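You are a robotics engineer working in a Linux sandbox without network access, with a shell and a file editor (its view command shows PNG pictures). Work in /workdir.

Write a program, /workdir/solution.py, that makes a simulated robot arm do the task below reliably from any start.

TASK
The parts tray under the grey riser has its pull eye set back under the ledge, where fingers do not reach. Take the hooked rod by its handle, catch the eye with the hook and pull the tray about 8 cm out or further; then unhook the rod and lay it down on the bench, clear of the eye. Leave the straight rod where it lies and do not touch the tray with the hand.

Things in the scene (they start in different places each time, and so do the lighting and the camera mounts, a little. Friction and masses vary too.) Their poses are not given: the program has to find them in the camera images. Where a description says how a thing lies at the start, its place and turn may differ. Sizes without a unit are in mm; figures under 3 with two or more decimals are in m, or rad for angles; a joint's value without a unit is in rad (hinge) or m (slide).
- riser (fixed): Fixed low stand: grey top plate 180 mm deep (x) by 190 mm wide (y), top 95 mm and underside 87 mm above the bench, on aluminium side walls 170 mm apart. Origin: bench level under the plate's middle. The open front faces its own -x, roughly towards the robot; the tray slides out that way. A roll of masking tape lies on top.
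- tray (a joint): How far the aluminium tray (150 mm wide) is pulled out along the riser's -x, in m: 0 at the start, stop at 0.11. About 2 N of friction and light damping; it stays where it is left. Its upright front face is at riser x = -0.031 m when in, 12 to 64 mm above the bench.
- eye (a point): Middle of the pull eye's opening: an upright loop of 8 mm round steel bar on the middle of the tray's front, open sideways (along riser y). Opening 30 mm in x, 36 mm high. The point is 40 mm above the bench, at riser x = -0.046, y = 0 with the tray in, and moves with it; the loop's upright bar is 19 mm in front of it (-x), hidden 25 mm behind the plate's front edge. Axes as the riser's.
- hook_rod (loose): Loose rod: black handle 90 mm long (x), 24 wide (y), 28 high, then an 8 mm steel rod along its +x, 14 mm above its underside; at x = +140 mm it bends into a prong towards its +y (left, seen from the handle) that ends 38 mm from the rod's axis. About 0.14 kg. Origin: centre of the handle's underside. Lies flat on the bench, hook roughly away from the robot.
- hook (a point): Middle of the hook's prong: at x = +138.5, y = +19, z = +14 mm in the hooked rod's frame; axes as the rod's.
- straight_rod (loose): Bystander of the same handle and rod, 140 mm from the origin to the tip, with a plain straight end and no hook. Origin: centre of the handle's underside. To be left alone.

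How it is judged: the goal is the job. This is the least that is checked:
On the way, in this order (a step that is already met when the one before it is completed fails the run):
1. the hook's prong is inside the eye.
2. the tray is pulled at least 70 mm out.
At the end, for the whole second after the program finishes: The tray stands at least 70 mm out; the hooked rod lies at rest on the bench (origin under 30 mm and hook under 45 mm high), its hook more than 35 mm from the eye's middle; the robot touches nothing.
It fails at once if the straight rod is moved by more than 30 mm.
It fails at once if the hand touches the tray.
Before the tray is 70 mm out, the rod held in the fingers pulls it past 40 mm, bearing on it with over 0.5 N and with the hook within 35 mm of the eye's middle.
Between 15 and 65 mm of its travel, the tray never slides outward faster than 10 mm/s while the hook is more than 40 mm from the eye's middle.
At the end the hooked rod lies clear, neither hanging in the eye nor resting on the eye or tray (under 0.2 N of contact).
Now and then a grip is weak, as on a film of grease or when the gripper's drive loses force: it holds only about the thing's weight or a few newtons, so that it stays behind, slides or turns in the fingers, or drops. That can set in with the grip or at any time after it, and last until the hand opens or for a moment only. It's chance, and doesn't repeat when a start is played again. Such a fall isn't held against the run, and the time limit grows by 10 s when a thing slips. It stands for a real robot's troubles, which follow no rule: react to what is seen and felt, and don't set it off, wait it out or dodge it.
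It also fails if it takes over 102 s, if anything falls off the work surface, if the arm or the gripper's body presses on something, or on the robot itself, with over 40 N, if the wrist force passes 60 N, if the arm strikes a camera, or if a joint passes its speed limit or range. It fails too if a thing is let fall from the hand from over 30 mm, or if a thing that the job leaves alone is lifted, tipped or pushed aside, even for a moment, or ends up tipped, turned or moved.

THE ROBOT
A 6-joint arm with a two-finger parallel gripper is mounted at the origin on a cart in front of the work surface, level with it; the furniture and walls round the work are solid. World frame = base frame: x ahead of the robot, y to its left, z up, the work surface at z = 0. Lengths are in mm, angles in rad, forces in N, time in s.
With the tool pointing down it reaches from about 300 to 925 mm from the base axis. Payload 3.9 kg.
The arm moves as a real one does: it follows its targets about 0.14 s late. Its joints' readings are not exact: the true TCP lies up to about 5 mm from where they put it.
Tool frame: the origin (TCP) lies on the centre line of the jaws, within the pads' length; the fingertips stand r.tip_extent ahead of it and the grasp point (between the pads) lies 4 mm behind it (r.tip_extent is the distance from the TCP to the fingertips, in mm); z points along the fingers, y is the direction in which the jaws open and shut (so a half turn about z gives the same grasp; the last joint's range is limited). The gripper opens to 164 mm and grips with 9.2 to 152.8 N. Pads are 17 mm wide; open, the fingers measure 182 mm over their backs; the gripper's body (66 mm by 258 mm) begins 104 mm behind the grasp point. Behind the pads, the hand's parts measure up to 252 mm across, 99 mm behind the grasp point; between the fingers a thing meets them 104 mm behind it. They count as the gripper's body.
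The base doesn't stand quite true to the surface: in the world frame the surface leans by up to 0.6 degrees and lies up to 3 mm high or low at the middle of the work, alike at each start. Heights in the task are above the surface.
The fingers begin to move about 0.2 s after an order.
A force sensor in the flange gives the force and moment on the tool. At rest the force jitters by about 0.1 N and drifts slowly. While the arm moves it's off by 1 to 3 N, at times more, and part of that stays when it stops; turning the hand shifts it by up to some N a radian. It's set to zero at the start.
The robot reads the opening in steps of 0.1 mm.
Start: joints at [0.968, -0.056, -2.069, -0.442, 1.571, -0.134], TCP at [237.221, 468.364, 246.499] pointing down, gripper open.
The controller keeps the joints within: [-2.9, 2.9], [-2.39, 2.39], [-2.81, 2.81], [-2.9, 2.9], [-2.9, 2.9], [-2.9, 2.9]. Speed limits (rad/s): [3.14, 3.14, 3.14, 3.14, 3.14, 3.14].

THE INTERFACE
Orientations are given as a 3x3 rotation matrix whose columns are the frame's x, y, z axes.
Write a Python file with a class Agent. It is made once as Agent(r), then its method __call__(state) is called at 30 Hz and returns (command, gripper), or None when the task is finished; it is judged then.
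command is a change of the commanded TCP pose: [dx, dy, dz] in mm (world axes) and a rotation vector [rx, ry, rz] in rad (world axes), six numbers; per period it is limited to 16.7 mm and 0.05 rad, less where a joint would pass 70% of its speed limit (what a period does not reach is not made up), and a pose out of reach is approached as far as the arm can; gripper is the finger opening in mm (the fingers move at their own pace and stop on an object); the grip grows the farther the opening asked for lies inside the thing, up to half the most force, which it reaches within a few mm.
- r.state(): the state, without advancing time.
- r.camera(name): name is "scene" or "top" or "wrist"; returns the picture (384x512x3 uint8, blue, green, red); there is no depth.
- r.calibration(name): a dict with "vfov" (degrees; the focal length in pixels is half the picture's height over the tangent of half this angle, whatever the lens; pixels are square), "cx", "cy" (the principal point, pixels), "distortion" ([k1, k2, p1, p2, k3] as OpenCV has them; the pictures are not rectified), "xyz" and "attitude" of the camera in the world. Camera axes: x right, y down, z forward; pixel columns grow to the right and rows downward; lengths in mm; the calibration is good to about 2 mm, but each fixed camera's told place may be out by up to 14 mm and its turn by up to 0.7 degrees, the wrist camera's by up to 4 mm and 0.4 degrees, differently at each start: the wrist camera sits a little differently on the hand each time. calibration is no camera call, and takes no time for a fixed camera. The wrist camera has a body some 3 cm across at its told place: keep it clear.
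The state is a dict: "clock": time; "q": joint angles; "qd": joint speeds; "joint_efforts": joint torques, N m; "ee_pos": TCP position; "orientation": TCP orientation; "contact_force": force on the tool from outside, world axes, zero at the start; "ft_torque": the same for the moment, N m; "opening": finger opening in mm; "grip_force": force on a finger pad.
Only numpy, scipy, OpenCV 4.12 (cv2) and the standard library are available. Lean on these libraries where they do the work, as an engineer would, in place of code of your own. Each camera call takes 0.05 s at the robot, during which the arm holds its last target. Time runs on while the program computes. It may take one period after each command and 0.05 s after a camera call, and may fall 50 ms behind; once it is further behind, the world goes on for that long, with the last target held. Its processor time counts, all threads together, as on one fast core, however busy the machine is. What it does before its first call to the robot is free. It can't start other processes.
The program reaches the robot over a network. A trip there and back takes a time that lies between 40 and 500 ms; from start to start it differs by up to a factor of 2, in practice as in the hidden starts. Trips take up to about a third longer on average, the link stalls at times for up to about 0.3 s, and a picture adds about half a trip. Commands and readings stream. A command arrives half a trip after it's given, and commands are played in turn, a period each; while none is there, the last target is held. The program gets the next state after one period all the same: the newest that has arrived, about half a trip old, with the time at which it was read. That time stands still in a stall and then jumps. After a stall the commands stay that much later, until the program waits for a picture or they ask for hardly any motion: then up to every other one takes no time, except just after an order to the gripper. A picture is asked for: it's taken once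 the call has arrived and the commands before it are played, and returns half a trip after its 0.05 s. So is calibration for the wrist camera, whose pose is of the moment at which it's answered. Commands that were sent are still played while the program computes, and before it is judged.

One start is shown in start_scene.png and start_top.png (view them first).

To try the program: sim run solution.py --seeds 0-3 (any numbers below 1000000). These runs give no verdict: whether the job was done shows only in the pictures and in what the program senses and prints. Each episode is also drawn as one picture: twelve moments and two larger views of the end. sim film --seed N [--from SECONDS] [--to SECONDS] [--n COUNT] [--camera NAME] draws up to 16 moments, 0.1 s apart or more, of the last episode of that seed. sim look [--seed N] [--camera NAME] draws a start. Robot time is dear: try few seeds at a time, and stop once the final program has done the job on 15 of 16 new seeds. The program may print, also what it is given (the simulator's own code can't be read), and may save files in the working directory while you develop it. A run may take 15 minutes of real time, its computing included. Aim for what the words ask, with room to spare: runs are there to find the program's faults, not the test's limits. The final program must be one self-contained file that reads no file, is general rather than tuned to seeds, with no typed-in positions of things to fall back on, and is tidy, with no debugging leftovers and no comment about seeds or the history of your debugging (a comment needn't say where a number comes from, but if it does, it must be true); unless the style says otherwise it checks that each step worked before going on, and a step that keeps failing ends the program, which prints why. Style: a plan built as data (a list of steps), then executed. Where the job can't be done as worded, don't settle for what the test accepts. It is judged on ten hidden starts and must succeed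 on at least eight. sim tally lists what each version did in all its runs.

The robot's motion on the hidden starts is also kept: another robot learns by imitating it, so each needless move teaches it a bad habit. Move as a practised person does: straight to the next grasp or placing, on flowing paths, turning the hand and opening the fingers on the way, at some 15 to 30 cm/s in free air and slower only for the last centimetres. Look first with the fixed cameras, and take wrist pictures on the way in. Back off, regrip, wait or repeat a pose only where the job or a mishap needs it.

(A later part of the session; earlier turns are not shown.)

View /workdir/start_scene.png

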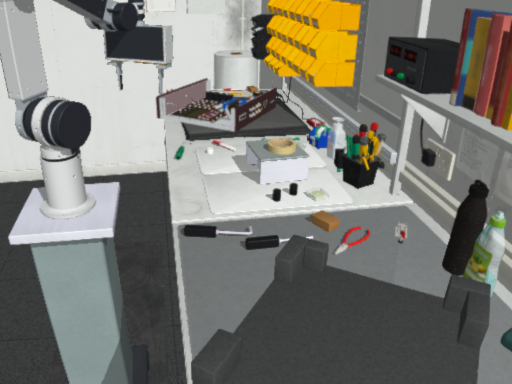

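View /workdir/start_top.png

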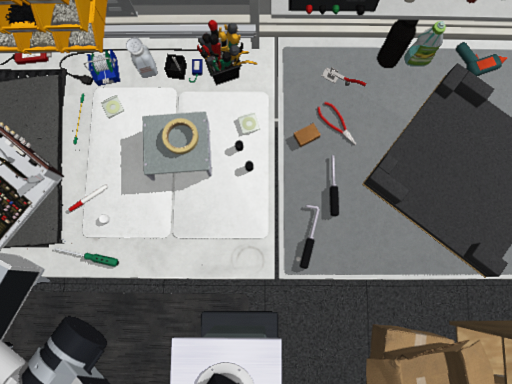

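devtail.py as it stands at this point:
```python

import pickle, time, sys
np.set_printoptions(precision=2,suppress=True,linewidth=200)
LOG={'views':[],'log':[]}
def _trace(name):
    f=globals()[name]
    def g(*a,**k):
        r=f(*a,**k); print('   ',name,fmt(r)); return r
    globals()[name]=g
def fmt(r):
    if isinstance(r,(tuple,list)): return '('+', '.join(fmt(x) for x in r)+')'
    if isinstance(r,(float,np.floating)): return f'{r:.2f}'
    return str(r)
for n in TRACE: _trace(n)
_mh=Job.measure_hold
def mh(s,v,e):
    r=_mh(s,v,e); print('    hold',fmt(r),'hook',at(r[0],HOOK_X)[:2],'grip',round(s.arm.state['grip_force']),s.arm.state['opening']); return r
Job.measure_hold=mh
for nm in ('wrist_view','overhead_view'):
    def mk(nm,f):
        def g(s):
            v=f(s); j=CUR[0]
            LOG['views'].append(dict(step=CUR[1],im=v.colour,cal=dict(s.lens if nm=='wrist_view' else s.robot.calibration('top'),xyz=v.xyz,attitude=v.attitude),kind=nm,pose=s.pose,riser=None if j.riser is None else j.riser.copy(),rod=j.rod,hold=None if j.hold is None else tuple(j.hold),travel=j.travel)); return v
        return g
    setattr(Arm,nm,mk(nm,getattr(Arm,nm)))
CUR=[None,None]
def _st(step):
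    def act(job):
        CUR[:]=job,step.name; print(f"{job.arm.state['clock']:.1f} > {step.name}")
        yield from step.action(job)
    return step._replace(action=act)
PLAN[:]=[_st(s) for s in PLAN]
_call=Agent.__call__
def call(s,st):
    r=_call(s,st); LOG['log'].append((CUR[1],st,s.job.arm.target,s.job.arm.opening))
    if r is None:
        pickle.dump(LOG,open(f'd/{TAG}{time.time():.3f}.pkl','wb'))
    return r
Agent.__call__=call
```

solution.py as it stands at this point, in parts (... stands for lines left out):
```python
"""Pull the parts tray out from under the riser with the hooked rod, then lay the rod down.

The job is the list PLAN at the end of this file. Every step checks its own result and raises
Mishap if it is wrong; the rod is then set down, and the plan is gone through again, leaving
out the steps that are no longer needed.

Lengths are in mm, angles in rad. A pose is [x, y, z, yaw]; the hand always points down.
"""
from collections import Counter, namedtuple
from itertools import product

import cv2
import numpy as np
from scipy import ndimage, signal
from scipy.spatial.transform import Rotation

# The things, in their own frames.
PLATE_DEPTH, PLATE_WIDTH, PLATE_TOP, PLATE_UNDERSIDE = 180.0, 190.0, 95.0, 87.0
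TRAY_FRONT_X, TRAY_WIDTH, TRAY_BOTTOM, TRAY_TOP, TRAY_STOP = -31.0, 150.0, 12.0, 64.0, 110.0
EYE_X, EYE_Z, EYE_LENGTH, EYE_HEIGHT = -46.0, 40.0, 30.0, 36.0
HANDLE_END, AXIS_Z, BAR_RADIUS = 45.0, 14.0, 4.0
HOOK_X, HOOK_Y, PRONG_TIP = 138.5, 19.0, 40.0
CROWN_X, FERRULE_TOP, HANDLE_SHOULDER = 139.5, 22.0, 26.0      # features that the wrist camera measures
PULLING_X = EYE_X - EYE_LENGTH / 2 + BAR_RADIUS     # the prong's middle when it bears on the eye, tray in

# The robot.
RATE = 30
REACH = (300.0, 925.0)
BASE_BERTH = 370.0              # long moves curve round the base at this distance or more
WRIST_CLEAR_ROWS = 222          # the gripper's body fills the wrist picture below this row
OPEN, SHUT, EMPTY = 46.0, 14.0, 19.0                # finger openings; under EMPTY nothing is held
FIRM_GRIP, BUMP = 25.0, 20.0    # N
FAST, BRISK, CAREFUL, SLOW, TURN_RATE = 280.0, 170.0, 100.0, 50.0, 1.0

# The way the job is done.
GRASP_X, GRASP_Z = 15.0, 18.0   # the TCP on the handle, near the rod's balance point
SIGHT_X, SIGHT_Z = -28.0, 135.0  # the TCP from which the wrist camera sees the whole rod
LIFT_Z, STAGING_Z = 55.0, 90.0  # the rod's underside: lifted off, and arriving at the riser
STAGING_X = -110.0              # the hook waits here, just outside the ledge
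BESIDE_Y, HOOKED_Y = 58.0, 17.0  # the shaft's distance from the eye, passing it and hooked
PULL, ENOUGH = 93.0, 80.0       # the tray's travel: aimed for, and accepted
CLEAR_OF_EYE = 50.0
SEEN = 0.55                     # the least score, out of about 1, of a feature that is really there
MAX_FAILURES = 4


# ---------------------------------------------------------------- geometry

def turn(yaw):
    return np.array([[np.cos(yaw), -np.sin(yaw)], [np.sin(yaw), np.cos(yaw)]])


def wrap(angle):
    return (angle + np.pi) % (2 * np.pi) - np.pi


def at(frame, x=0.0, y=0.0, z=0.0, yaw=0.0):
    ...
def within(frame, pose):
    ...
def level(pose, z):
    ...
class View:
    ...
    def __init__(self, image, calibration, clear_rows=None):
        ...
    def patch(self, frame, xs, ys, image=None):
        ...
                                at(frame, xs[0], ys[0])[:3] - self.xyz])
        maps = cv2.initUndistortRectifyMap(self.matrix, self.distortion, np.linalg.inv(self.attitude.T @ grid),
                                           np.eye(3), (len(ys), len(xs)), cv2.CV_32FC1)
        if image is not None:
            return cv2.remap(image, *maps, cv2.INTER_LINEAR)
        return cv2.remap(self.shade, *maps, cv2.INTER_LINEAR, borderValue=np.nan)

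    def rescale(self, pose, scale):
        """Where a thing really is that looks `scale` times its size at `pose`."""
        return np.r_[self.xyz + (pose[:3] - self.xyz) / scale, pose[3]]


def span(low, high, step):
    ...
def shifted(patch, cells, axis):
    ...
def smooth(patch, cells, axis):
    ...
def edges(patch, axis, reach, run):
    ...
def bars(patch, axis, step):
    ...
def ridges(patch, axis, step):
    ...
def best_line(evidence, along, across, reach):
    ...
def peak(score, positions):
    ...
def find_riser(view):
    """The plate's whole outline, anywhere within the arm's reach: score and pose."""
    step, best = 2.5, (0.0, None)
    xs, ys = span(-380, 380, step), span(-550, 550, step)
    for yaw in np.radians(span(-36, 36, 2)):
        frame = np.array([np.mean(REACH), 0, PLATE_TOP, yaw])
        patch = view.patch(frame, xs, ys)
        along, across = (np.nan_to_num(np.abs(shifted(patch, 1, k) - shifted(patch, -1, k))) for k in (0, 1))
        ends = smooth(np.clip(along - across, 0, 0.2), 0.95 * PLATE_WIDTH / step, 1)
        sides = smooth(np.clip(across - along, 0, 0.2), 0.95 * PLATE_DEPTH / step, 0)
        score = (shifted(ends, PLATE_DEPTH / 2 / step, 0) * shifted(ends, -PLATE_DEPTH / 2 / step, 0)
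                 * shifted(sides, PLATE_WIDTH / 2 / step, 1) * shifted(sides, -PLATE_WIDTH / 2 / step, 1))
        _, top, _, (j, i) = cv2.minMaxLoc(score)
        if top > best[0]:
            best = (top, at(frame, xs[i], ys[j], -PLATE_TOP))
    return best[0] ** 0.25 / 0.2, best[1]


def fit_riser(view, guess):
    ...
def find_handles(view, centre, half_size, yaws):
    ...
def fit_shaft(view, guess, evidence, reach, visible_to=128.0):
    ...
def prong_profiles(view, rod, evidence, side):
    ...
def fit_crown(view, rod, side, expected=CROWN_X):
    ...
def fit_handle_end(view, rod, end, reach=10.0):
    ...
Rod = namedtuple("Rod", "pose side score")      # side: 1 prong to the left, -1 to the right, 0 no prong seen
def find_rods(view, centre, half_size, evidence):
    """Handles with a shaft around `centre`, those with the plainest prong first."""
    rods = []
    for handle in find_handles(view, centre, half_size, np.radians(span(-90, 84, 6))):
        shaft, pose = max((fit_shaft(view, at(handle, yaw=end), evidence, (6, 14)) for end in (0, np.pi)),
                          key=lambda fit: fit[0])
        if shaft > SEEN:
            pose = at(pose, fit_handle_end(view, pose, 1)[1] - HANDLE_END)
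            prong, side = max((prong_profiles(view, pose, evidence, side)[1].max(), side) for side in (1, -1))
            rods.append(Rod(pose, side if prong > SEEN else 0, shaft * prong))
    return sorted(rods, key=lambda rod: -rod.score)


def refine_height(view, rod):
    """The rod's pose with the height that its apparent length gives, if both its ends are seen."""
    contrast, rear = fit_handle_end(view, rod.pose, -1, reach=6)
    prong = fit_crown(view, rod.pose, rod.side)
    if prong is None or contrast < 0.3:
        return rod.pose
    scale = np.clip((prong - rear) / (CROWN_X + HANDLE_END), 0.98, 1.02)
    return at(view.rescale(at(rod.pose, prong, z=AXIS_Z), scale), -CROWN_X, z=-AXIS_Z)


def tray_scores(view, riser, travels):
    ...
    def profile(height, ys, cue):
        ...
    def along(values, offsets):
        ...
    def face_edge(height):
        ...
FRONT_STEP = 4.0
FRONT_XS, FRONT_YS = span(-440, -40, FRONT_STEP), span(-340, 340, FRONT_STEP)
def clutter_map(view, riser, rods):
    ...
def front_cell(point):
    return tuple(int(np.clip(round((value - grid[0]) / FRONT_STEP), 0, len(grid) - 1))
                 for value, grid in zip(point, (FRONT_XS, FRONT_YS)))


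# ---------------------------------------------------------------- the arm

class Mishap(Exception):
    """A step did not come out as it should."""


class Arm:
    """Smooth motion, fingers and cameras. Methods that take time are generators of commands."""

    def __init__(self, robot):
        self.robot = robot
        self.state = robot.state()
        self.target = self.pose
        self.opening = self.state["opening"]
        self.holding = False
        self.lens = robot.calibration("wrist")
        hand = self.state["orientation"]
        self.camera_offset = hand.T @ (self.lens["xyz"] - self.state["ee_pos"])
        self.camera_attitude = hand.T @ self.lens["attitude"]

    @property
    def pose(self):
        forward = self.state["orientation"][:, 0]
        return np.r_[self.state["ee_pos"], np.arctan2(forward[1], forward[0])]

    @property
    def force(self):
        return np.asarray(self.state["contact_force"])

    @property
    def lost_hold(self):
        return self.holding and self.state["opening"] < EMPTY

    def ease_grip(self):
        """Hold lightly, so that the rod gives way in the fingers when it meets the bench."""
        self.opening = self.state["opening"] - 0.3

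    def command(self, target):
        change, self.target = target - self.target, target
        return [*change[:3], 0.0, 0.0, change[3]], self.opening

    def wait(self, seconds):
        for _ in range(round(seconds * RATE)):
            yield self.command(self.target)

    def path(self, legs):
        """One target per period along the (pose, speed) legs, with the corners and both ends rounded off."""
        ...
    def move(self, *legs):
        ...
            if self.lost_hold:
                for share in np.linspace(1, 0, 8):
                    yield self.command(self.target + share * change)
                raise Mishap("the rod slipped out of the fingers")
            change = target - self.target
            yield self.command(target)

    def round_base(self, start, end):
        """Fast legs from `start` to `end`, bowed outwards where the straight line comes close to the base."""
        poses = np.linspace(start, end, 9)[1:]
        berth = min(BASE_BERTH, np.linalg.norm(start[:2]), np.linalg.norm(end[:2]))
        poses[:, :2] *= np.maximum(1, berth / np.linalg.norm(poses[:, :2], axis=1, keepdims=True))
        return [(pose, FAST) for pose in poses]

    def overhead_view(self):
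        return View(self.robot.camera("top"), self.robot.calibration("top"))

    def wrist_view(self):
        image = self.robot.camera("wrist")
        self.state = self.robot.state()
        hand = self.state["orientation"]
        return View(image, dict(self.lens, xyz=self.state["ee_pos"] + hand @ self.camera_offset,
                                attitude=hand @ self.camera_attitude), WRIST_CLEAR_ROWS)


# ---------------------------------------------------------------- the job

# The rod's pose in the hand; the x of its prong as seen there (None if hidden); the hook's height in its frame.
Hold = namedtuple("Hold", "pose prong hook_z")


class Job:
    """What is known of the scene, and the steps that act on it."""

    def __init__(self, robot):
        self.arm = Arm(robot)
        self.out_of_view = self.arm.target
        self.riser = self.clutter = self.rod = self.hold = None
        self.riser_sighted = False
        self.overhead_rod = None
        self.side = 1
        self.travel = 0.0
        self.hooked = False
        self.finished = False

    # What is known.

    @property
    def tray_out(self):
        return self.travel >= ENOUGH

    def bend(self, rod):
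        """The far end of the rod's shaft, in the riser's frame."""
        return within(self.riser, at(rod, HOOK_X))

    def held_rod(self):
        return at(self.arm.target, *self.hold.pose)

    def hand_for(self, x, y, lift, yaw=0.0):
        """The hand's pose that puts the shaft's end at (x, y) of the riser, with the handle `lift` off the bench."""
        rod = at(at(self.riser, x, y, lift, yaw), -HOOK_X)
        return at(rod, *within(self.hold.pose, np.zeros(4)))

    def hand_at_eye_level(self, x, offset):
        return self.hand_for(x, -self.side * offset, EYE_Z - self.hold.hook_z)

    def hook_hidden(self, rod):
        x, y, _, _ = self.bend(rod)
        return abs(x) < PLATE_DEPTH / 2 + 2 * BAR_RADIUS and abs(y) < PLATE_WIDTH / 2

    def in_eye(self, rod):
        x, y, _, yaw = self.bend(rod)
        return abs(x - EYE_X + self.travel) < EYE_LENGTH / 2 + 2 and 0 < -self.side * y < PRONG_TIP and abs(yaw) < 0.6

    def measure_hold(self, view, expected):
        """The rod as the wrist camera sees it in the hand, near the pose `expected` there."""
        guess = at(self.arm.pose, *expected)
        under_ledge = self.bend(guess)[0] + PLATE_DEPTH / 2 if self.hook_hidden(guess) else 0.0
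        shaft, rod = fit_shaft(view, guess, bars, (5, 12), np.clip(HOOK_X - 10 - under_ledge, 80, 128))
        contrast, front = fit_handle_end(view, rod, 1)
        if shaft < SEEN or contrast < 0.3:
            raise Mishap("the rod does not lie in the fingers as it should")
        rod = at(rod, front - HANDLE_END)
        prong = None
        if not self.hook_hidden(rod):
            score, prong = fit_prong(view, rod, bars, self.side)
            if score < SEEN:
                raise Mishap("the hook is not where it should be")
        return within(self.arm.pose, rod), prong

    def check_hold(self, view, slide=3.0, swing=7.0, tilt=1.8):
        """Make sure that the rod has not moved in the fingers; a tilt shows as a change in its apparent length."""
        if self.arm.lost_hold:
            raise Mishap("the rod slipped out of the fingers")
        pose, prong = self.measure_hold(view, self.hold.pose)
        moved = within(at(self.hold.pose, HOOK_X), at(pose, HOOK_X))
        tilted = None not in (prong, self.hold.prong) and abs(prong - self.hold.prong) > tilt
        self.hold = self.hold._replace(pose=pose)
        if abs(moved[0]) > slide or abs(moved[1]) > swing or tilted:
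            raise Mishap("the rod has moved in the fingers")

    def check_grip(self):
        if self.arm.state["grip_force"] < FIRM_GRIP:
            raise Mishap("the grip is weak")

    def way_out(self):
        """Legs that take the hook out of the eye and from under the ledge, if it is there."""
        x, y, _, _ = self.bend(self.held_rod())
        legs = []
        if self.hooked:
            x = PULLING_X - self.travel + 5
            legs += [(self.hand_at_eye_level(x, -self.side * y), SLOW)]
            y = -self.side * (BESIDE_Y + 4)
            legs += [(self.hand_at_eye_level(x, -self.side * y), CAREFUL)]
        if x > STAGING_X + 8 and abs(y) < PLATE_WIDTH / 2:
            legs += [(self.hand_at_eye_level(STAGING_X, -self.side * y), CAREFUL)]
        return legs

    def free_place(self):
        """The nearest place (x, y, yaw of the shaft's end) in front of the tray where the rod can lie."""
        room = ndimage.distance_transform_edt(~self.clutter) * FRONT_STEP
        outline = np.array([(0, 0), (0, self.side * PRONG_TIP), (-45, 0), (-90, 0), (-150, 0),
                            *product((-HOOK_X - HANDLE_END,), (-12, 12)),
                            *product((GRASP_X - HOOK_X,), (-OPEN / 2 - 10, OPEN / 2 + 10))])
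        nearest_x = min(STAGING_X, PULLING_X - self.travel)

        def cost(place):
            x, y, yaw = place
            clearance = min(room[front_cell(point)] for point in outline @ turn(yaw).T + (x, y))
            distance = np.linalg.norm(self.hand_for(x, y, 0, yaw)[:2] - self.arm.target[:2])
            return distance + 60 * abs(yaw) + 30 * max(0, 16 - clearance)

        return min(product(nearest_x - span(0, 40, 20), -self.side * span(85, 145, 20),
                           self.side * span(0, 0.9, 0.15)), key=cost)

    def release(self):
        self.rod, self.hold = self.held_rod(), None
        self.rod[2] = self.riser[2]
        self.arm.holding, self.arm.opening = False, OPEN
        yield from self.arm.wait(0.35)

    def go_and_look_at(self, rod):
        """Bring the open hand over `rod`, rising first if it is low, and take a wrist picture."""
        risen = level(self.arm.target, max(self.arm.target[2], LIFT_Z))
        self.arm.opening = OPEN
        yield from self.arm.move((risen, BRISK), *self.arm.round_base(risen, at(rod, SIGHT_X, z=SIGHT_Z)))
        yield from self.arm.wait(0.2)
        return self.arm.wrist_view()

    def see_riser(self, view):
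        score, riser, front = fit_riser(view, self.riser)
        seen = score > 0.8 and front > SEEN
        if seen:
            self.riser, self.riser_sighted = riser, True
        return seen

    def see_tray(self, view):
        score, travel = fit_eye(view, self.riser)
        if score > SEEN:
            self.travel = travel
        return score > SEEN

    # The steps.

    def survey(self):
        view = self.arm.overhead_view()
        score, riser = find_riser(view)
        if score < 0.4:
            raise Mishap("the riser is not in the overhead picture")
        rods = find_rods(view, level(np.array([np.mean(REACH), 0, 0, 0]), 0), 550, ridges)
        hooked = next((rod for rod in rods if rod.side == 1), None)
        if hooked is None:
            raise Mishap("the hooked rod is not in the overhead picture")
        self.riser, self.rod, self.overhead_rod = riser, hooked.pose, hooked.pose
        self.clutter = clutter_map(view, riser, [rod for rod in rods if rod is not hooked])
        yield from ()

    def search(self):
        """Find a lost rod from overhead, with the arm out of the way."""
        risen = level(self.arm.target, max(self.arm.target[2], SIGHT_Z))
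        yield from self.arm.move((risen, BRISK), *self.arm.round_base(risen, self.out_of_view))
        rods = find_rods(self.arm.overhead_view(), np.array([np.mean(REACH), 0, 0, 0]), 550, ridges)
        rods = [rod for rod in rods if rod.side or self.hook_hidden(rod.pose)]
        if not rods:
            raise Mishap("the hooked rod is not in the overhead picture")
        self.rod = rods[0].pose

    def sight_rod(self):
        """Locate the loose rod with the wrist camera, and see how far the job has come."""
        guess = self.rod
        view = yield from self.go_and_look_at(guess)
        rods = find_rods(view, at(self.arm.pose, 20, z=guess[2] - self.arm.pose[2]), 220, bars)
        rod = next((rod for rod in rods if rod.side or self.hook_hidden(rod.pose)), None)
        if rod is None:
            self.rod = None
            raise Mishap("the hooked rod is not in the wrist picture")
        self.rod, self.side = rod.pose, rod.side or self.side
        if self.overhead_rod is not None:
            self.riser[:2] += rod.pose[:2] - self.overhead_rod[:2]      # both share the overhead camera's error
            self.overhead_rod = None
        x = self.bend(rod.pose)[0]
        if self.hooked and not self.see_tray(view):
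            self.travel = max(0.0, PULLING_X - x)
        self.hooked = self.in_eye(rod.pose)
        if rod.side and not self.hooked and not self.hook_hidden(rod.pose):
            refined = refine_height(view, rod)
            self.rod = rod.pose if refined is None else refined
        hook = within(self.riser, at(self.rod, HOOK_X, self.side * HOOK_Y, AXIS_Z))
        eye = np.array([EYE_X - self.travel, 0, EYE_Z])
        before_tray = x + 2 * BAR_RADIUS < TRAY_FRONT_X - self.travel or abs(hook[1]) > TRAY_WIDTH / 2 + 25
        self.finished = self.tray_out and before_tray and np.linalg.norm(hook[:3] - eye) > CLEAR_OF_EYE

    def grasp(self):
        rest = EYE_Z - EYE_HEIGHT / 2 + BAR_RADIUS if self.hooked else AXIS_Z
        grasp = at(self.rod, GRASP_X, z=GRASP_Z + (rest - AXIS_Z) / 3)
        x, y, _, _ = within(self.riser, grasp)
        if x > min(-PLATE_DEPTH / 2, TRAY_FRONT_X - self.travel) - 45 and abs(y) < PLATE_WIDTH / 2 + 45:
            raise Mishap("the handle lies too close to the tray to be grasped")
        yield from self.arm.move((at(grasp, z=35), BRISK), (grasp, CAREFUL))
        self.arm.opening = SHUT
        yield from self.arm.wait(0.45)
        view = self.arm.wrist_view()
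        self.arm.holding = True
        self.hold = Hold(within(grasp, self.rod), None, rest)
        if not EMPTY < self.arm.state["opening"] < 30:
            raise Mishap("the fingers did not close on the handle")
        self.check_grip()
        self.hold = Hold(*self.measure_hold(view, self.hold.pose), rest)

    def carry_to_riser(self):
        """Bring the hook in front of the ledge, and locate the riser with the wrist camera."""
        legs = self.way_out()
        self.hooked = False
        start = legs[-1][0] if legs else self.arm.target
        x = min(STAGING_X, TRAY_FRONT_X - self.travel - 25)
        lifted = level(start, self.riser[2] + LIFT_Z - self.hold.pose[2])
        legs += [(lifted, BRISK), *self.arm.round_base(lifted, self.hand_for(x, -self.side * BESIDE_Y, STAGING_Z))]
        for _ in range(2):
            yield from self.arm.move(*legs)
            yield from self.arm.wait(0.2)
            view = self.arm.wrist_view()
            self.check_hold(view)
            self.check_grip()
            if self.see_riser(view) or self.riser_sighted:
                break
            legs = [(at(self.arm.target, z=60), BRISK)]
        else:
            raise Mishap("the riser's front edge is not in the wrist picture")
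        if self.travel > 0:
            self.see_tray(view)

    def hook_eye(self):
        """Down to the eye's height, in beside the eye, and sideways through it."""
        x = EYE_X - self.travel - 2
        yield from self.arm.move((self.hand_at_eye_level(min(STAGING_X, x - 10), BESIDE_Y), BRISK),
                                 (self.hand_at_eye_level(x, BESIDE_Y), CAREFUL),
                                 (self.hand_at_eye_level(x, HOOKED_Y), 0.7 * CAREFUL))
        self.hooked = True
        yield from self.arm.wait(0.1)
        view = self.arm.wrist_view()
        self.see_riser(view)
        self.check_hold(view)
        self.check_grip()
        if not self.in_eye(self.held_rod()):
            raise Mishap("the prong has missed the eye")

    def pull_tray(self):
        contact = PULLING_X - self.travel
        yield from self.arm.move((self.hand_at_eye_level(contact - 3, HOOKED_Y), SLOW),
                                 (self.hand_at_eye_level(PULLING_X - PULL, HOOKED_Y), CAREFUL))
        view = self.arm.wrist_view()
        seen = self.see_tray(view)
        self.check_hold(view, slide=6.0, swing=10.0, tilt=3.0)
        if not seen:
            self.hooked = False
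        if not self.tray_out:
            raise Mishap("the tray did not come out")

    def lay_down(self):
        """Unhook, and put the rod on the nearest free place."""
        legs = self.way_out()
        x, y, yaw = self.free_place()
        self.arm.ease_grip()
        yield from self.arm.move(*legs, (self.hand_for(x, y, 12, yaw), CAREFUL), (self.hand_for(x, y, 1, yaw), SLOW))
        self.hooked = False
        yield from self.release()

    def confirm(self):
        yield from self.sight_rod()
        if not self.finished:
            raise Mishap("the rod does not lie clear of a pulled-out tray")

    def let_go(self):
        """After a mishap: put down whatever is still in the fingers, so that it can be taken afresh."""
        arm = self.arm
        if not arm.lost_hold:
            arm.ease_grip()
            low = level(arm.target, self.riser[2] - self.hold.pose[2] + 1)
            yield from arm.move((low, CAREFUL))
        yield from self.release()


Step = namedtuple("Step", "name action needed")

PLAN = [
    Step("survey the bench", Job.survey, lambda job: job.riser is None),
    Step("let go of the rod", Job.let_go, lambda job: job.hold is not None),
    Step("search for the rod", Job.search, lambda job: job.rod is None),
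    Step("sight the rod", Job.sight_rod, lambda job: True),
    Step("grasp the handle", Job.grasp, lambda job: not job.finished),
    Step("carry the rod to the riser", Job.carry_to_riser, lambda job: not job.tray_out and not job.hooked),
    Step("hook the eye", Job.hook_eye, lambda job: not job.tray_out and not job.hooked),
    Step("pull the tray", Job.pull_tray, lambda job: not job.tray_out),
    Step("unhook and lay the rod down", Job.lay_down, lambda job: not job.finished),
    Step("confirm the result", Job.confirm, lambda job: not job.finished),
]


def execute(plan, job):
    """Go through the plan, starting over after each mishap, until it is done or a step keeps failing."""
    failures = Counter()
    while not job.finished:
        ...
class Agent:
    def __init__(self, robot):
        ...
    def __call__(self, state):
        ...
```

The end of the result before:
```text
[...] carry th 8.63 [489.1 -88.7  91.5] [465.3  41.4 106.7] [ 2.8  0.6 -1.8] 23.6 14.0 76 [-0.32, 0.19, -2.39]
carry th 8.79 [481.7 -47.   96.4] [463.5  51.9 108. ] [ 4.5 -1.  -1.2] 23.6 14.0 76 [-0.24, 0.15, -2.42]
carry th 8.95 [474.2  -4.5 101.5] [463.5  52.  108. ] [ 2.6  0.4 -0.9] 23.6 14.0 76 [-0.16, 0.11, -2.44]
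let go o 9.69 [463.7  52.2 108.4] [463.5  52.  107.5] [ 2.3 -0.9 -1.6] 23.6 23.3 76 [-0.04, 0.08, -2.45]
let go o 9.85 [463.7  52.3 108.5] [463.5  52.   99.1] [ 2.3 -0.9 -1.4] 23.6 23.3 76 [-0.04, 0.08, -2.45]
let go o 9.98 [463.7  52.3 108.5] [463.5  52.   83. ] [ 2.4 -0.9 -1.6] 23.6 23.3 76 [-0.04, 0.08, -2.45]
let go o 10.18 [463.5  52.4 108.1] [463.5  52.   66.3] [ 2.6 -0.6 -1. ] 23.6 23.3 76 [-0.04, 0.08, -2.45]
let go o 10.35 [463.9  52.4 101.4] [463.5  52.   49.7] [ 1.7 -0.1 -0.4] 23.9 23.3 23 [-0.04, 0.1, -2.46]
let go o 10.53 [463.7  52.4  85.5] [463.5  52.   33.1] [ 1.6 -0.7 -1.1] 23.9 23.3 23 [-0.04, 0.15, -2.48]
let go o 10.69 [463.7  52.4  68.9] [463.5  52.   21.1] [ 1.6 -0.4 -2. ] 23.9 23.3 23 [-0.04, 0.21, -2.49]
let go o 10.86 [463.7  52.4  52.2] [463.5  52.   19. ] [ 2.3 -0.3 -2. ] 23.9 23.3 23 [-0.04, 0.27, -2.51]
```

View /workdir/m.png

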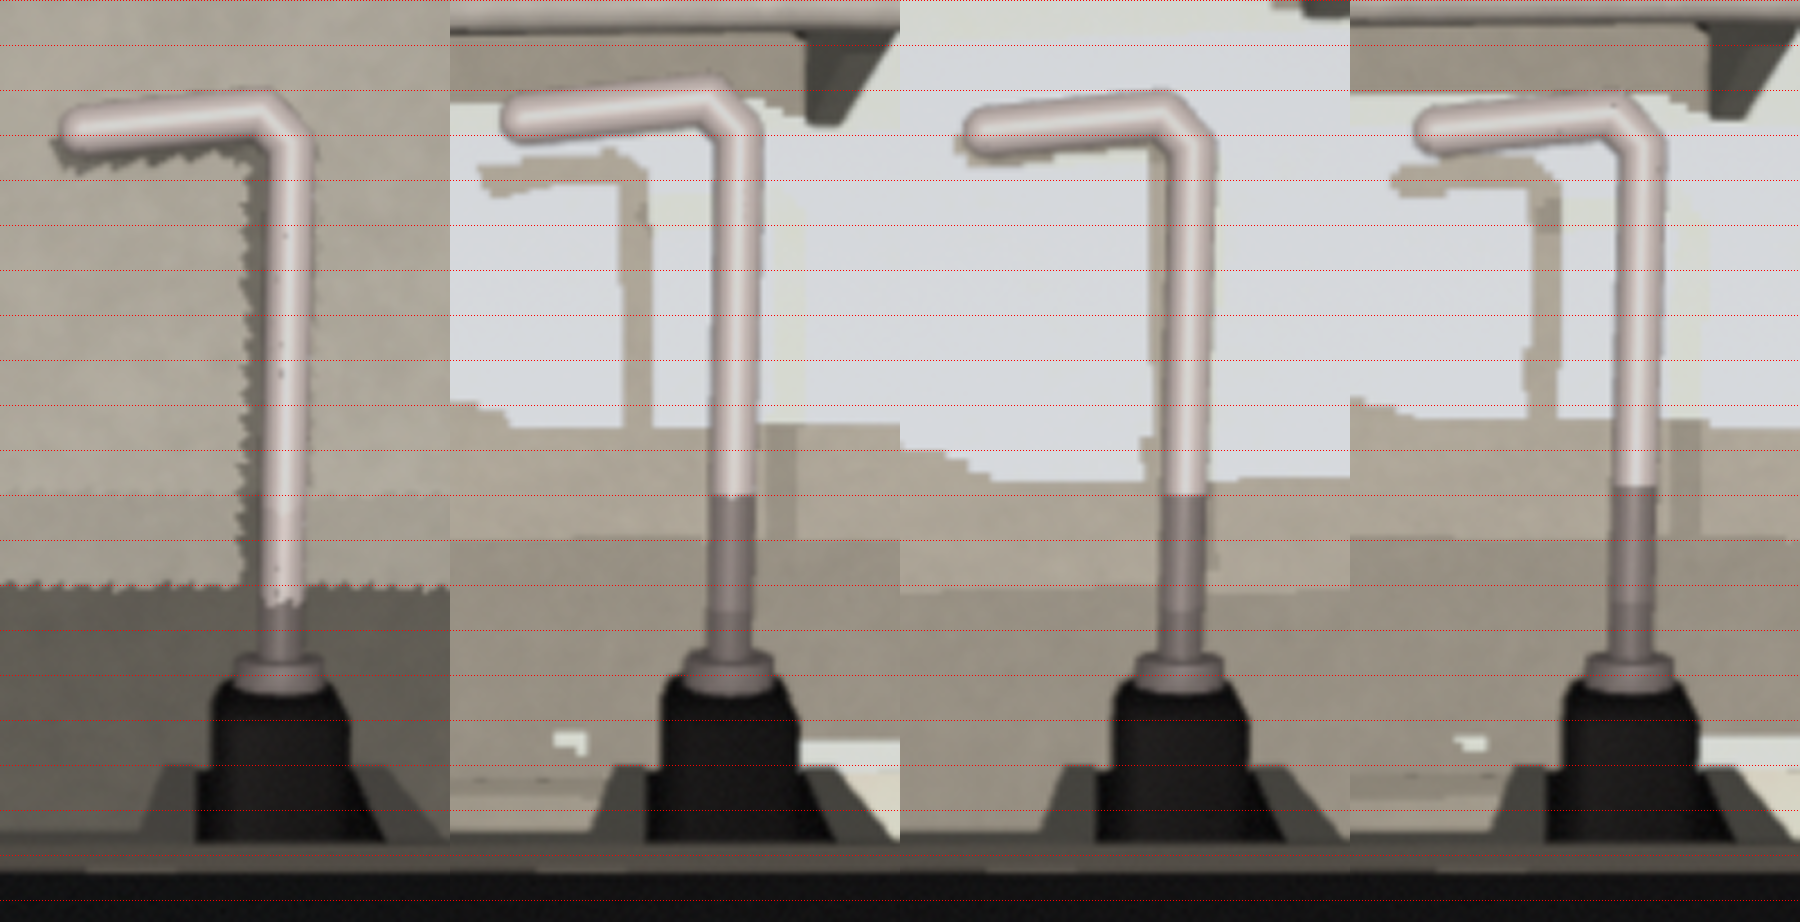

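```bash
cd /workdir; python3 - <<'E'
s=open('solution.py').read()
def rep(a,b):
    global s
    assert s.count(a)==1,(s.count(a),a); s=s.replace(a,b)
def between(a,b,new):
    global s
    i=s.index(a); j=s.index(b,i); s=s[:i]+new+s[j:]
rep("A pose is [x, y, z, yaw]; the hand always points down.","A pose is [x, y, z, yaw]; the hand points down, with a small fixed lean.")
between("# The robot.","# ---------------------------------------------------------------- geometry",'''# The robot.
RATE = 30
REACH = (300.0, 925.0)
LOW_REACH = 345.0               # the nearest to the base that the leaning hand comes at bench level
BASE_BERTH = 370.0              # long moves curve round the base at this distance
LEAN = 0.1                      # the wrist leans forward, which keeps the elbow off its limit near the base
WRIST_CLEAR_ROWS = 222          # the gripper's body fills the wrist picture below this row
OPEN, SHUT, EMPTY = 46.0, 14.0, 19.0        # finger openings; under EMPTY nothing is held
FIRM_GRIP, BUMP = 25.0, 20.0                # N
FAST, BRISK, CAREFUL, SLOW = 280.0, 170.0, 100.0, 50.0      # mm/s
TURN_RATE = 1.0                 # rad/s

# The way the job is done.
GRASP_X, GRASP_Z = 17.0, 18.0   # the TCP on the handle, near the rod's balance point
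SIGHT_X, SIGHT_Z = -18.0, 135.0  # the TCP from which the wrist camera sees the whole rod
LIFT_Z, STAGING_Z = 55.0, 95.0  # the rod's underside: lifted off, and arriving at the riser
STAGING_X = -108.0              # the hook arrives here, just outside the ledge
BESIDE_Y, HOOKED_Y = 58.0, 17.0  # the shaft's distance from the eye: passing it, and hooked
PULL, ENOUGH = 93.0, 80.0       # the tray's travel: aimed for, and accepted
CLEAR_OF_EYE = 50.0
SEEN = 0.55                     # the least score, out of about 1, of a feature that is really there
MAX_FAILURES = 4
WORKSPACE = np.array([np.mean(REACH), 0.0, 0.0, 0.0])


''')
rep("np.array([np.mean(REACH), 0, PLATE_TOP, yaw])","at(WORKSPACE, z=PLATE_TOP, yaw=yaw)")
rep('''    def rescale(self''','''    def shows(self, pose):
        return np.isfinite(self.patch(pose, (-8, 8), (-8, 8))).all()

    def rescale(self''')
rep('''        if shaft > SEEN:
''','''        colour = view.patch(at(handle, z=AXIS_Z), span(-30, 30, 5), span(-5, 5, 5), view.colour).mean((0, 1))
        if shaft > SEEN and np.ptp(colour) < 25:
''')
rep("Handles with a shaft around","Black handles with a shaft around")
rep("        self.holding = False\n","        self.lean = 0.0\n        self.holding = False\n")
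between("    @property\n    def lost_hold","    def wait(self",'''    @property
    def lost_hold(self):
        eased = self.opening > EMPTY
        return self.holding and (self.state["grip_force"] < 0.5 if eased else self.state["opening"] < EMPTY)

    def ease_grip(self):
        """Hold lightly, so that the rod gives way in the fingers when it meets the bench."""
        self.opening = max(self.state["opening"], HANDLE_WIDTH - 0.5) - 0.3

    def command(self, target):
        lean = min(LEAN, self.lean + 0.002)
        before, after = Rotation.from_euler("ZY", [[self.target[3], self.lean], [target[3], lean]])
        change = [*(target - self.target)[:3], *(after * before.inv()).as_rotvec()]
        self.target, self.lean = target, lean
        return change, self.opening

''')
rep("HANDLE_END, AXIS_Z, BAR_RADIUS = 45.0, 14.0, 4.0","HANDLE_END, HANDLE_WIDTH, AXIS_Z, BAR_RADIUS = 45.0, 24.0, 14.0, 4.0")
between("class Job:","Step = namedtuple",'''class Job:
    """What is known of the scene, and the steps that act on it."""

    def __init__(self, robot):
        self.arm = Arm(robot)
        self.out_of_view = self.arm.target
        self.riser = None           # its pose, first from overhead and then from the wrist camera
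        self.riser_sighted = False
        self.clutter = None
        self.rod = None             # its pose while it is loose; None if it is lost
        self.surveyed_rod = None
        self.side = 1               # the side to which the prong points
        self.hold = None
        self.hooked = False
        self.travel = 0.0
        self.finished = False

    # Where things are.

    @property
    def tray_out(self):
        return self.travel >= ENOUGH

    def bend(self, rod):
        """The far end of the rod's shaft, in the riser's frame."""
        return within(self.riser, at(rod, HOOK_X))

    def held_rod(self):
        return at(self.arm.target, *self.hold.pose)

    def hook_hidden(self, rod):
        x, y, _, _ = self.bend(rod)
        return abs(x) < PLATE_DEPTH / 2 + 2 * BAR_RADIUS and abs(y) < PLATE_WIDTH / 2

    def in_eye(self, rod):
        x, y, _, yaw = self.bend(rod)
        return abs(x - EYE_X + self.travel) < EYE_LENGTH / 2 + 2 and 0 < -self.side * y < PRONG_TIP and abs(yaw) < 0.6

    def lies_clear(self, rod):
        x, y, z, _ = within(self.riser, at(rod, HOOK_X, self.side * HOOK_Y, AXIS_Z))
        off_tray = x + 2 * BAR_RADIUS < TRAY_FRONT_X - self.travel or abs(y) > TRAY_WIDTH / 2 + PRONG_TIP
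        return off_tray and np.linalg.norm([x - EYE_X + self.travel, y, z - EYE_Z]) > CLEAR_OF_EYE

    # Where to go.

    def hand_for(self, x, y, lift, yaw=0.0):
        """The hand's pose that puts the shaft's end at (x, y) of the riser, with the handle `lift` off the bench."""
        rod = at(at(self.riser, x, y, lift, yaw), -HOOK_X)
        return at(rod, *within(self.hold.pose, np.zeros(4)))

    def hand_at_eye_level(self, x, offset):
        """The same with the hook as high as the eye, and the shaft `offset` beside it, prong towards it."""
        return self.hand_for(x, -self.side * offset, EYE_Z - self.hold.hook_z)

    def way_out(self):
        """Legs that take the hook out of the eye and from under the ledge, if it may be there."""
        x, y, _, _ = self.bend(self.held_rod())
        offset, legs = -self.side * y, []
        if 0 < offset < BESIDE_Y - 10 and x > PULLING_X - TRAY_STOP - 10:
            if self.hooked:
                x = PULLING_X - self.travel + 5
            legs += [(self.hand_at_eye_level(x, offset), SLOW), (self.hand_at_eye_level(x, BESIDE_Y + 4), CAREFUL)]
            offset = BESIDE_Y + 4
        if x > STAGING_X + 6 and abs(offset) < PLATE_WIDTH / 2:
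            legs += [(self.hand_at_eye_level(STAGING_X, offset), CAREFUL)]
        return legs

    def free_place(self):
        """The nearest place (x, y, yaw of the shaft's end) in front of the tray with room for rod and fingers."""
        room = ndimage.distance_transform_edt(~self.clutter) * FRONT_STEP
        outline = np.array([(0, self.side * PRONG_TIP), *product(span(-160, 0, 40), [0]),
                            *product([-HOOK_X - HANDLE_END], (-HANDLE_WIDTH / 2, HANDLE_WIDTH / 2)),
                            *product([GRASP_X - HOOK_X], (-OPEN / 2, OPEN / 2))])

        def cost(place):
            x, y, yaw = place
            hand = self.hand_for(x, y, 0, yaw)[:2]
            clearance = min(room[front_cell(point)] for point in outline @ turn(yaw).T + (x, y))
            shortfall = max(0, 16 - clearance) + max(0, LOW_REACH + 15 - np.linalg.norm(hand))
            return np.linalg.norm(hand - self.arm.target[:2]) + 60 * abs(yaw) + 30 * shortfall

        return min(product(PULLING_X - self.travel - span(0, 40, 20), -self.side * span(85, 145, 20),
                           self.side * span(0, 0.9, 0.15)), key=cost)

    # Looking and checking.

    def see_riser(self, view):
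        score, riser, front = fit_riser(view, self.riser)
        if score > 0.8 and front > SEEN:
            self.riser, self.riser_sighted = riser, True

    def see_tray(self, view, least, most, score):
        """Take the tray's travel from the picture, if it shows the tray within these bounds."""
        travels = span(min(least, TRAY_STOP), min(most, TRAY_STOP + 2), 1.0)
        scores = tray_scores(view, self.riser, travels)
        seen = scores.max() > score
        if seen:
            self.travel = travels[scores.argmax()]
        return seen

    def look_for_tray(self, view):
        return self.see_tray(view, 15, TRAY_STOP, 0.62)

    def tray_followed(self, view, rod):
        """Whether the tray has come as far as the hooked rod has; a short way it is hidden, and taken on trust."""
        travel = max(self.travel, PULLING_X - self.bend(rod)[0])
        if travel < 40:
            self.travel = travel
            return True
        return self.see_tray(view, travel - 6, travel + 6, 0.42)

    def measure_hold(self, view, expected):
        """The rod as the wrist camera sees it in the hand, near where it is `expected`."""
        guess = at(self.arm.pose, *expected.pose)
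        under_ledge = self.bend(guess)[0] + PLATE_DEPTH / 2 if self.hook_hidden(guess) else 0.0
        shaft, rod = fit_shaft(view, guess, bars, (5, 12), np.clip(HOOK_X - 10 - under_ledge, 80, 128))
        contrast, front = fit_handle_end(view, rod, 1)
        if shaft < SEEN or contrast < 0.3:
            raise Mishap("the rod does not lie in the fingers as it should")
        rod, crown = at(rod, front - HANDLE_END), None
        if not self.hook_hidden(rod):
            crown = fit_crown(view, rod, self.side, expected.crown or CROWN_X)
            if crown is None and not self.hooked:
                raise Mishap("the hook is not where it should be")
        return Hold(within(self.arm.pose, rod), crown, expected.hook_z)

    def check_hold(self, view, slide=3.0, swing=7.0, tilt=1.5):
        """Make sure that the rod has not moved in the fingers; a tilt shows as a change in its apparent length."""
        if self.arm.lost_hold:
            raise Mishap("the rod slipped out of the fingers")
        before, now = self.hold, self.measure_hold(view, self.hold)
        self.hold = now._replace(crown=before.crown or now.crown)
        moved = within(at(before.pose, HOOK_X), at(now.pose, HOOK_X))
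        tilted = before.crown and now.crown and abs(now.crown - before.crown) > tilt
        if abs(moved[0]) > slide or abs(moved[1]) > swing or tilted:
            raise Mishap("the rod has moved in the fingers")

    def check_grip(self):
        if self.arm.state["grip_force"] < FIRM_GRIP:
            raise Mishap("the grip is weak")

    # The steps.

    def survey(self):
        view = self.arm.overhead_view()
        score, riser = find_riser(view)
        if score < 0.4:
            raise Mishap("the riser is not in the overhead picture")
        rods = find_rods(view, WORKSPACE, 550, ridges)
        hooked = next((rod for rod in rods if rod.side == 1), None)
        if hooked is None:
            raise Mishap("the hooked rod is not in the overhead picture")
        self.riser, self.rod, self.surveyed_rod = riser, hooked.pose, hooked.pose
        self.clutter = clutter_map(view, riser, [rod for rod in rods if rod is not hooked])
        yield from ()

    def let_go(self):
        """After a mishap: put down what is still in the fingers, so that it can be taken afresh."""
        arm = self.arm
        low = level(arm.target, self.riser[2] - self.hold.pose[2] + 1)
        if not arm.lost_hold and arm.target[2] > low[2] + 8:
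            arm.ease_grip()
            yield from arm.move((at(low, z=min(20, arm.target[2] - low[2])), CAREFUL), (low, SLOW))
        yield from self.release()

    def release(self):
        self.rod, self.hold = level(at(self.arm.pose, *self.hold.pose), self.riser[2]), None
        self.arm.holding, self.arm.opening = False, OPEN
        yield from self.arm.wait(0.35)

    def search(self):
        """Find a lost rod from overhead, with the arm out of the way."""
        yield from self.arm.travel(self.out_of_view, SIGHT_Z)
        rods = find_rods(self.arm.overhead_view(), WORKSPACE, 550, ridges)
        self.rod = next((rod.pose for rod in rods if rod.side or self.hook_hidden(rod.pose)), None)
        if self.rod is None:
            raise Mishap("the hooked rod is not in the overhead picture")

    def sight_rod(self):
        """Locate the loose rod with the wrist camera, and see how far the job has come."""
        self.arm.opening = OPEN
        yield from self.arm.travel(at(self.rod, SIGHT_X, z=SIGHT_Z), LIFT_Z)
        view = yield from self.arm.settled_view()
        rods = find_rods(view, self.rod, 220, bars)
        rod = next((rod for rod in rods if rod.side or self.hook_hidden(rod.pose)), None)
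        if rod is None:
            self.rod = next((rod.pose for rod in rods if not view.shows(at(rod.pose, HOOK_X, z=AXIS_Z))), None)
            raise Mishap("the hooked rod is not in the wrist picture")
        self.side = rod.side or self.side
        if self.surveyed_rod is not None:
            camera_error = rod.pose[:2] - self.surveyed_rod[:2]     # the overhead camera's, shared by the riser
            if np.linalg.norm(camera_error) < 45:
                self.riser[:2] += camera_error
            self.surveyed_rod = None
        if self.riser_sighted:
            followed = self.hooked and self.tray_followed(view, rod.pose)
            self.hooked = (followed or self.look_for_tray(view)) and self.in_eye(rod.pose)
        self.rod = rod.pose if self.riser_sighted or not rod.side else refine_height(view, rod)
        self.finished = self.tray_out and self.lies_clear(self.rod)

    def grasp(self):
        arm = self.arm
        hook_z = EYE_Z - EYE_HEIGHT / 2 + BAR_RADIUS if self.hooked else AXIS_Z     # hooked, it rests in the eye
        grasp = at(self.rod, GRASP_X, z=GRASP_Z + (hook_z - AXIS_Z) / 3)
        x, y, _, _ = within(self.riser, grasp)
        if x > min(-PLATE_DEPTH / 2, TRAY_FRONT_X - self.travel) - 45 and abs(y) < PLATE_WIDTH / 2 + 45:
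            raise Mishap("the handle lies too close to the tray to be grasped")
        yield from arm.move((at(grasp, z=35), BRISK), (grasp, CAREFUL))
        arm.opening = SHUT
        yield from arm.wait(0.5)
        view = arm.wrist_view()
        for _ in range(RATE // 2):
            if arm.state["grip_force"] > FIRM_GRIP:
                break
            yield arm.command(arm.target)
        arm.holding, self.hold = True, Hold(within(grasp, self.rod), None, hook_z)
        if abs(arm.state["opening"] - HANDLE_WIDTH) > 3:
            raise Mishap("the fingers did not close on the handle")
        self.check_grip()
        self.hold = self.measure_hold(view, self.hold)

    def carry_to_riser(self):
        """Bring the hook in front of the ledge, and locate the riser with the wrist camera."""
        legs, self.hooked = self.way_out(), False
        staging = self.hand_for(min(STAGING_X, TRAY_FRONT_X - self.travel - 25), -self.side * BESIDE_Y, STAGING_Z)
        lift = staging[2] if self.riser_sighted else LIFT_Z + GRASP_Z
        yield from self.arm.travel(staging, lift, legs)
        view = yield from self.arm.settled_view()
        self.check_hold(view)
        self.check_grip()
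        if self.riser_sighted:
            self.look_for_tray(view)
            return
        self.see_riser(view)
        if not self.riser_sighted:
            yield from self.arm.move((at(staging, 20, z=60), BRISK))
            self.see_riser((yield from self.arm.settled_view()))
            yield from self.arm.move((staging, BRISK))
        if not self.riser_sighted:
            raise Mishap("the riser's front edge is not in the wrist picture")

    def hook_eye(self):
        """Down to the eye's height, in beside the eye, and sideways through it."""
        x = EYE_X - self.travel - 3
        yield from self.arm.move((self.hand_at_eye_level(min(STAGING_X - 4, x - 10), BESIDE_Y), BRISK),
                                 (self.hand_at_eye_level(x, BESIDE_Y), CAREFUL),
                                 (self.hand_at_eye_level(x, HOOKED_Y), 0.7 * CAREFUL))
        self.hooked = True
        view = yield from self.arm.settled_view(0.1)
        if self.travel == 0:
            self.see_riser(view)
        self.check_hold(view)
        self.check_grip()
        if not self.in_eye(self.held_rod()):
            raise Mishap("the prong has missed the eye")

    def pull_tray(self):
        yield from self.arm.move((self.hand_at_eye_level(PULLING_X - self.travel - 3, HOOKED_Y), SLOW),
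                                 (self.hand_at_eye_level(PULLING_X - PULL, HOOKED_Y), 1.2 * CAREFUL))
        view = self.arm.wrist_view()
        self.check_hold(view, slide=6.0, swing=10.0, tilt=3.0)
        self.hooked = self.tray_followed(view, self.held_rod())
        if not self.tray_out:
            raise Mishap("the tray did not come out")

    def lay_down(self):
        """Unhook, and put the rod on the nearest free place."""
        legs = self.way_out()
        x, y, yaw = self.free_place()
        place = self.hand_for(x, y, 0, yaw)
        if not legs:
            height = max(self.arm.target[2], place[2] + 12)
            legs = [(level(self.arm.target, height), CAREFUL), (level(place, height), CAREFUL)]
        self.arm.ease_grip()
        yield from self.arm.move(*legs, (at(place, z=10), 1.2 * CAREFUL), (place, SLOW))
        self.hooked = False
        yield from self.release()

    def confirm(self):
        yield from self.sight_rod()
        if not self.finished:
            raise Mishap("the rod does not lie clear of a pulled-out tray")


''')
rep("the x of its prong as seen there (None if hidden); the hook's height in its frame.","the x of its prong's crown as seen there, or None; the hook's height as grasped.")
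rep('"pose prong hook_z"','"pose crown hook_z"')
between("    def round_base","    def overhead_view",'''    def travel(self, goal, height, first_legs=()):
        """After `first_legs`, rise to `height` if lower and go to `goal`, keeping away from the base."""
        start = first_legs[-1][0] if first_legs else self.target
        risen = level(start, max(start[2], height))
        poses = np.linspace(risen, goal, 9)[1:]
        berth = min(BASE_BERTH, np.linalg.norm(start[:2]), np.linalg.norm(goal[:2]))
        poses[:, :2] *= np.maximum(1, berth / np.linalg.norm(poses[:, :2], axis=1, keepdims=True))
        yield from self.move(*first_legs, (risen, BRISK), *((pose, FAST) for pose in poses))

''')
rep('''attitude=hand @ self.camera_attitude), WRIST_CLEAR_ROWS)
''','''attitude=hand @ self.camera_attitude), WRIST_CLEAR_ROWS)

    def settled_view(self, seconds=0.2):
        """A wrist picture once the arm has caught up with its target, so that the camera's pose is exact."""
        yield from self.wait(seconds)
        return self.wrist_view()
''')
open('solution.py','w').write(s)
d=open('devtail.py').read()
d=d.replace("tuple(j.hold)","tuple(j.hold)").replace("_call=Agent.__call__","""_stt=Job.see_tray
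def stt(s,v,a,b,c):
    T=span(min(a,110),min(b,112),1.); S=tray_scores(v,s.riser,T); print(f'    tray {a:.0f}..{b:.0f} best {S.max():.2f} at {T[S.argmax()]:.0f}'); return _stt(s,v,a,b,c)
Job.see_tray=stt
_call=Agent.__call__""").replace("    r=_call(s,st);","    r=FAULT(s,st,_call(s,st));").replace("    if r is None:\n","""    if r is None:
        L=LOG['log']; print('min q3',min(l[1]['q'][2] for l in L).round(3),'max fz',max(l[1]['contact_force'][2] for l in L).round(1),'track',s.job.arm.pose-s.job.arm.target)
""")
open('devtail.py','w').write(d)
E
cat > x3.py <<'E'
TAG='c'; TRACE=['find_rods','fit_riser','refine_height']
def FAULT(s,st,r): return r
E
cat solution.py x3.py devtail.py > dev.py; sim run dev.py --seeds 9-12
```

```text
seed 9: ran (18.04 s, 0.28 s of it while the program computed)
  peaks (forces smoothed over 0.04 s; joint_speed as a share of its limit): {'wrist_N': 4.79, 'joint_speed': 0.39}
  printed:
    0.1 > survey the bench
        find_rods (([ 493.73 -273.03    0.     -0.05], 1, 0.89), ([ 597.22 -446.68    0.     -2.26], 0, 0.06), ([ 537.45 -192.17    0.      0.13], 0, 0.04))
    0.1 > sight the rod
        find_rods (([ 481.49 -283.      0.     -0.05], 1, 1.18), ([ 526.36 -203.77    0.      0.14], 0, 0.23))
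        refine_height [ 482.74 -282.83    3.3    -0.05]
    4.6 > grasp the handle
        hold ([-20.08  -1.34 -18.    -0.02], 140.11, 14.00) hook [118.4   -3.57] grip 76 23.491
    6.7 > carry the rod to the riser
        hold ([-20.04  -1.71 -18.    -0.  ], 140.05, 14.00) hook [118.46  -1.91] grip 51 23.63
        fit_riser (1.19, [654.7   71.5    1.23   0.17], 0.82)
    9.0 > hook the eye
        fit_riser (1.69, [652.42  70.61   2.1    0.16], 0.83)
        hold ([-20.04  -0.97 -18.    -0.01], None, 14.00) hook [118.46  -2.31] grip 51 23.63
    11.5 > pull the tray
        hold ([-19.03  -1.37 -18.    -0.  ], 139.99, 14.00) hook [119.47  -1.88] grip 51 23.63
        tray 86..98 best 0.76 at 91
    13.3 > unhook and lay the rod down
    15.1 > confirm the result
        find_rods (([386.59 -60.39   2.1    0.17], 1, 1.12))
        tray 15..110 best 0.73 at 90
    Done: the tray is 90 mm out and the rod lies clear.
    min q3 -2.616 max fz 4.5 track [-0.07  0.44 -0.    0.  ]
seed 10: ran (20.22 s, 0.55 s of it while the program computed)
  peaks (forces smoothed over 0.04 s; joint_speed as a share of its limit): {'wrist_N': 5.16, 'joint_speed': 0.29}
  printed:
    0.2 > survey the bench
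        find_rods (([ 514.93 -283.73    0.     -0.14], 1, 0.79), ([ 570.39 -464.71    0.     -2.31], 0, 0.05), ([ 478.07 -384.26    0.      0.37], 0, 0.04))
    0.2 > sight the rod
        find_rods (([ 517.17 -290.06    0.     -0.12], 1, 1.21), ([ 479.29 -393.18    0.      0.39], 0, 0.08), ([ 563.68 -489.45    0.     -2.29], 0, 0.05))
        refine_height [ 518.22 -290.15    0.6    -0.12]
    4.9 > grasp the handle
        hold ([-19.76   1.02 -18.     0.02], 140.04, 14.00) hook [118.71   3.99] grip 76 23.63
    7.4 > carry the rod to the riser
        hold ([-19.76   2.49 -18.     0.  ], 139.70, 14.00) hook [118.74   2.92] grip 76 23.63
        fit_riser (1.24, [733.21 192.55  -1.87  -0.06], 0.81)
    10.4 > hook the eye
        fit_riser (1.63, [730.18 192.26  -1.87  -0.07], 0.77)
        hold ([-19.76   2.96 -18.    -0.  ], None, 14.00) hook [118.74   2.43] grip 76 23.63
    13.2 > pull the tray
        hold ([-19.79   2.53 -18.     0.  ], 139.76, 14.00) hook [118.71   2.82] grip 76 23.63
        tray 87..99 best 0.70 at 91
    15.3 > unhook and lay the rod down
    17.0 > confirm the result
        find_rods (([439.8  128.56  -1.87  -0.07], 1, 1.26))
        tray 15..110 best 0.77 at 93
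    Done: the tray is 93 mm out and the rod lies clear.
    min q3 -2.417 max fz 5.4 track [ 0.08  0.1   0.12 -0.  ]
seed 11: ran (21.87 s, 0.42 s of it while the program computed)
  peaks (forces smoothed over 0.04 s; joint_speed as a share of its limit): {'wrist_N': 33.01, 'joint_speed': 0.41}
  printed:
    0.2 > survey the bench
        find_rods (([ 403.11 -218.55    0.     -0.24], 1, 0.91), ([ 545.34 -349.62    0.     -0.04], 0, 0.07))
    0.2 > sight the rod
        find_rods (([ 417.45 -225.65    0.     -0.24], 1, 1.25), ([ 371.07 -223.59    0.     -0.31], 0, 0.08))
        refine_height [ 418.95 -225.85    3.21   -0.24]
    4.9 > grasp the handle
        hold ([-19.96  -1.94 -18.    -0.02], 139.88, 14.00) hook [118.52  -4.09] grip 76 23.491
    7.5 > carry the rod to the riser
        hold ([-19.91  -0.38 -18.    -0.03], 139.75, 14.00) hook [118.53  -4.32] grip 76 23.491
        fit_riser (1.16, [643.18 230.13  -4.41  -0.12], 0.88)
    10.6 > hook the eye
        fit_riser (1.59, [639.67 229.79  -3.98  -0.12], 0.87)
        hold ([-19.95  -1.98 -18.    -0.01], None, 14.00) hook [118.55  -3.29] grip 76 23.491
    13.5 > pull the tray
        hold ([-19.91  -0.47 -18.    -0.03], 139.80, 14.00) hook [118.54  -4.09] grip 76 23.491
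        tray 87..99 best 0.74 at 89
    15.6 > unhook and lay the rod down
    18.1 > confirm the result
    18.6 s, confirm the result: met something with 32 N
    18.6 > sight the rod
        find_rods (([376.32  78.75  -3.98   0.64], 1, 1.26), ([408.88 101.7   -3.98   0.66], 0, 0.24))
        tray 15..110 best 0.00 at 15
    Done: the tray is 89 mm out and the rod lies clear.
    min q3 -2.631 max fz 32.9 track [0.12 0.29 0.26 0.  ]
seed 12: ran (23.97 s, 0.34 s of it while the program computed)
  peaks (forces smoothed over 0.04 s; joint_speed as a share of its limit): {'wrist_N': 5.03, 'joint_speed': 0.31}
  printed:
    0.1 > survey the bench
        find_rods (([ 455.19 -289.63    0.     -0.06], 1, 0.93), ([ 532.77 -369.36    0.      0.06], 0, 0.02))
    0.1 > sight the rod
        find_rods (([ 458.57 -303.69    0.     -0.06], 1, 1.31))
        refine_height [ 459.86 -303.41    4.48   -0.06]
    4.8 > grasp the handle
    7.5 s, grasp the handle: the grip is weak
    7.5 > let go of the rod
    7.8 > sight the rod
        find_rods (([ 457.61 -302.73    0.     -0.06], 1, 1.34), ([ 537.73 -542.98    0.      1.1 ], -1, 0.42), ([ 538.87 -386.51    0.      0.07], 0, 0.00), ([ 502.91 -386.2     0.      0.05], 0, 0.00))
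        refine_height [ 458.65 -302.6     4.85   -0.06]
    9.4 > grasp the handle
        hold ([-18.36   0.07 -18.     0.02], 139.86, 14.00) hook [120.13   2.22] grip 76 23.491
    11.7 > carry the rod to the riser
        hold ([-18.36   0.39 -18.     0.  ], 139.75, 14.00) hook [120.14   0.86] grip 76 23.491
        fit_riser (1.26, [720.98 192.54   2.45  -0.05], 0.84)
    14.6 > hook the eye
        fit_riser (1.79, [718.9  191.93   2.01  -0.06], 0.87)
        hold ([-18.35   0.75 -18.    -0.  ], None, 14.00) hook [120.15   0.52] grip 76 23.491
    17.3 > pull the tray
        hold ([-18.35   0.39 -18.     0.  ], 139.76, 14.00) hook [120.15   0.75] grip 76 23.491
        tray 87..99 best 0.79 at 92
    19.2 > unhook and lay the rod down
    20.9 > confirm the result
        find_rods (([427.07 126.65   2.01  -0.07], 1, 1.29))
        tray 15..110 best 0.79 at 94
    Done: the tray is 94 mm out and the rod lies clear.
    min q3 -2.45 max fz 5.4 track [ 0.04  0.04  0.04 -0.  ]
seed 9 drawn, picture: /workdir/pics/film_15_9.png
seed 10 drawn, picture: /workdir/pics/film_15_10.png
seed 11 drawn, picture: /workdir/pics/film_15_11.png
seed 12 drawn, picture: /workdir/pics/film_15_12.png
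4 run
```

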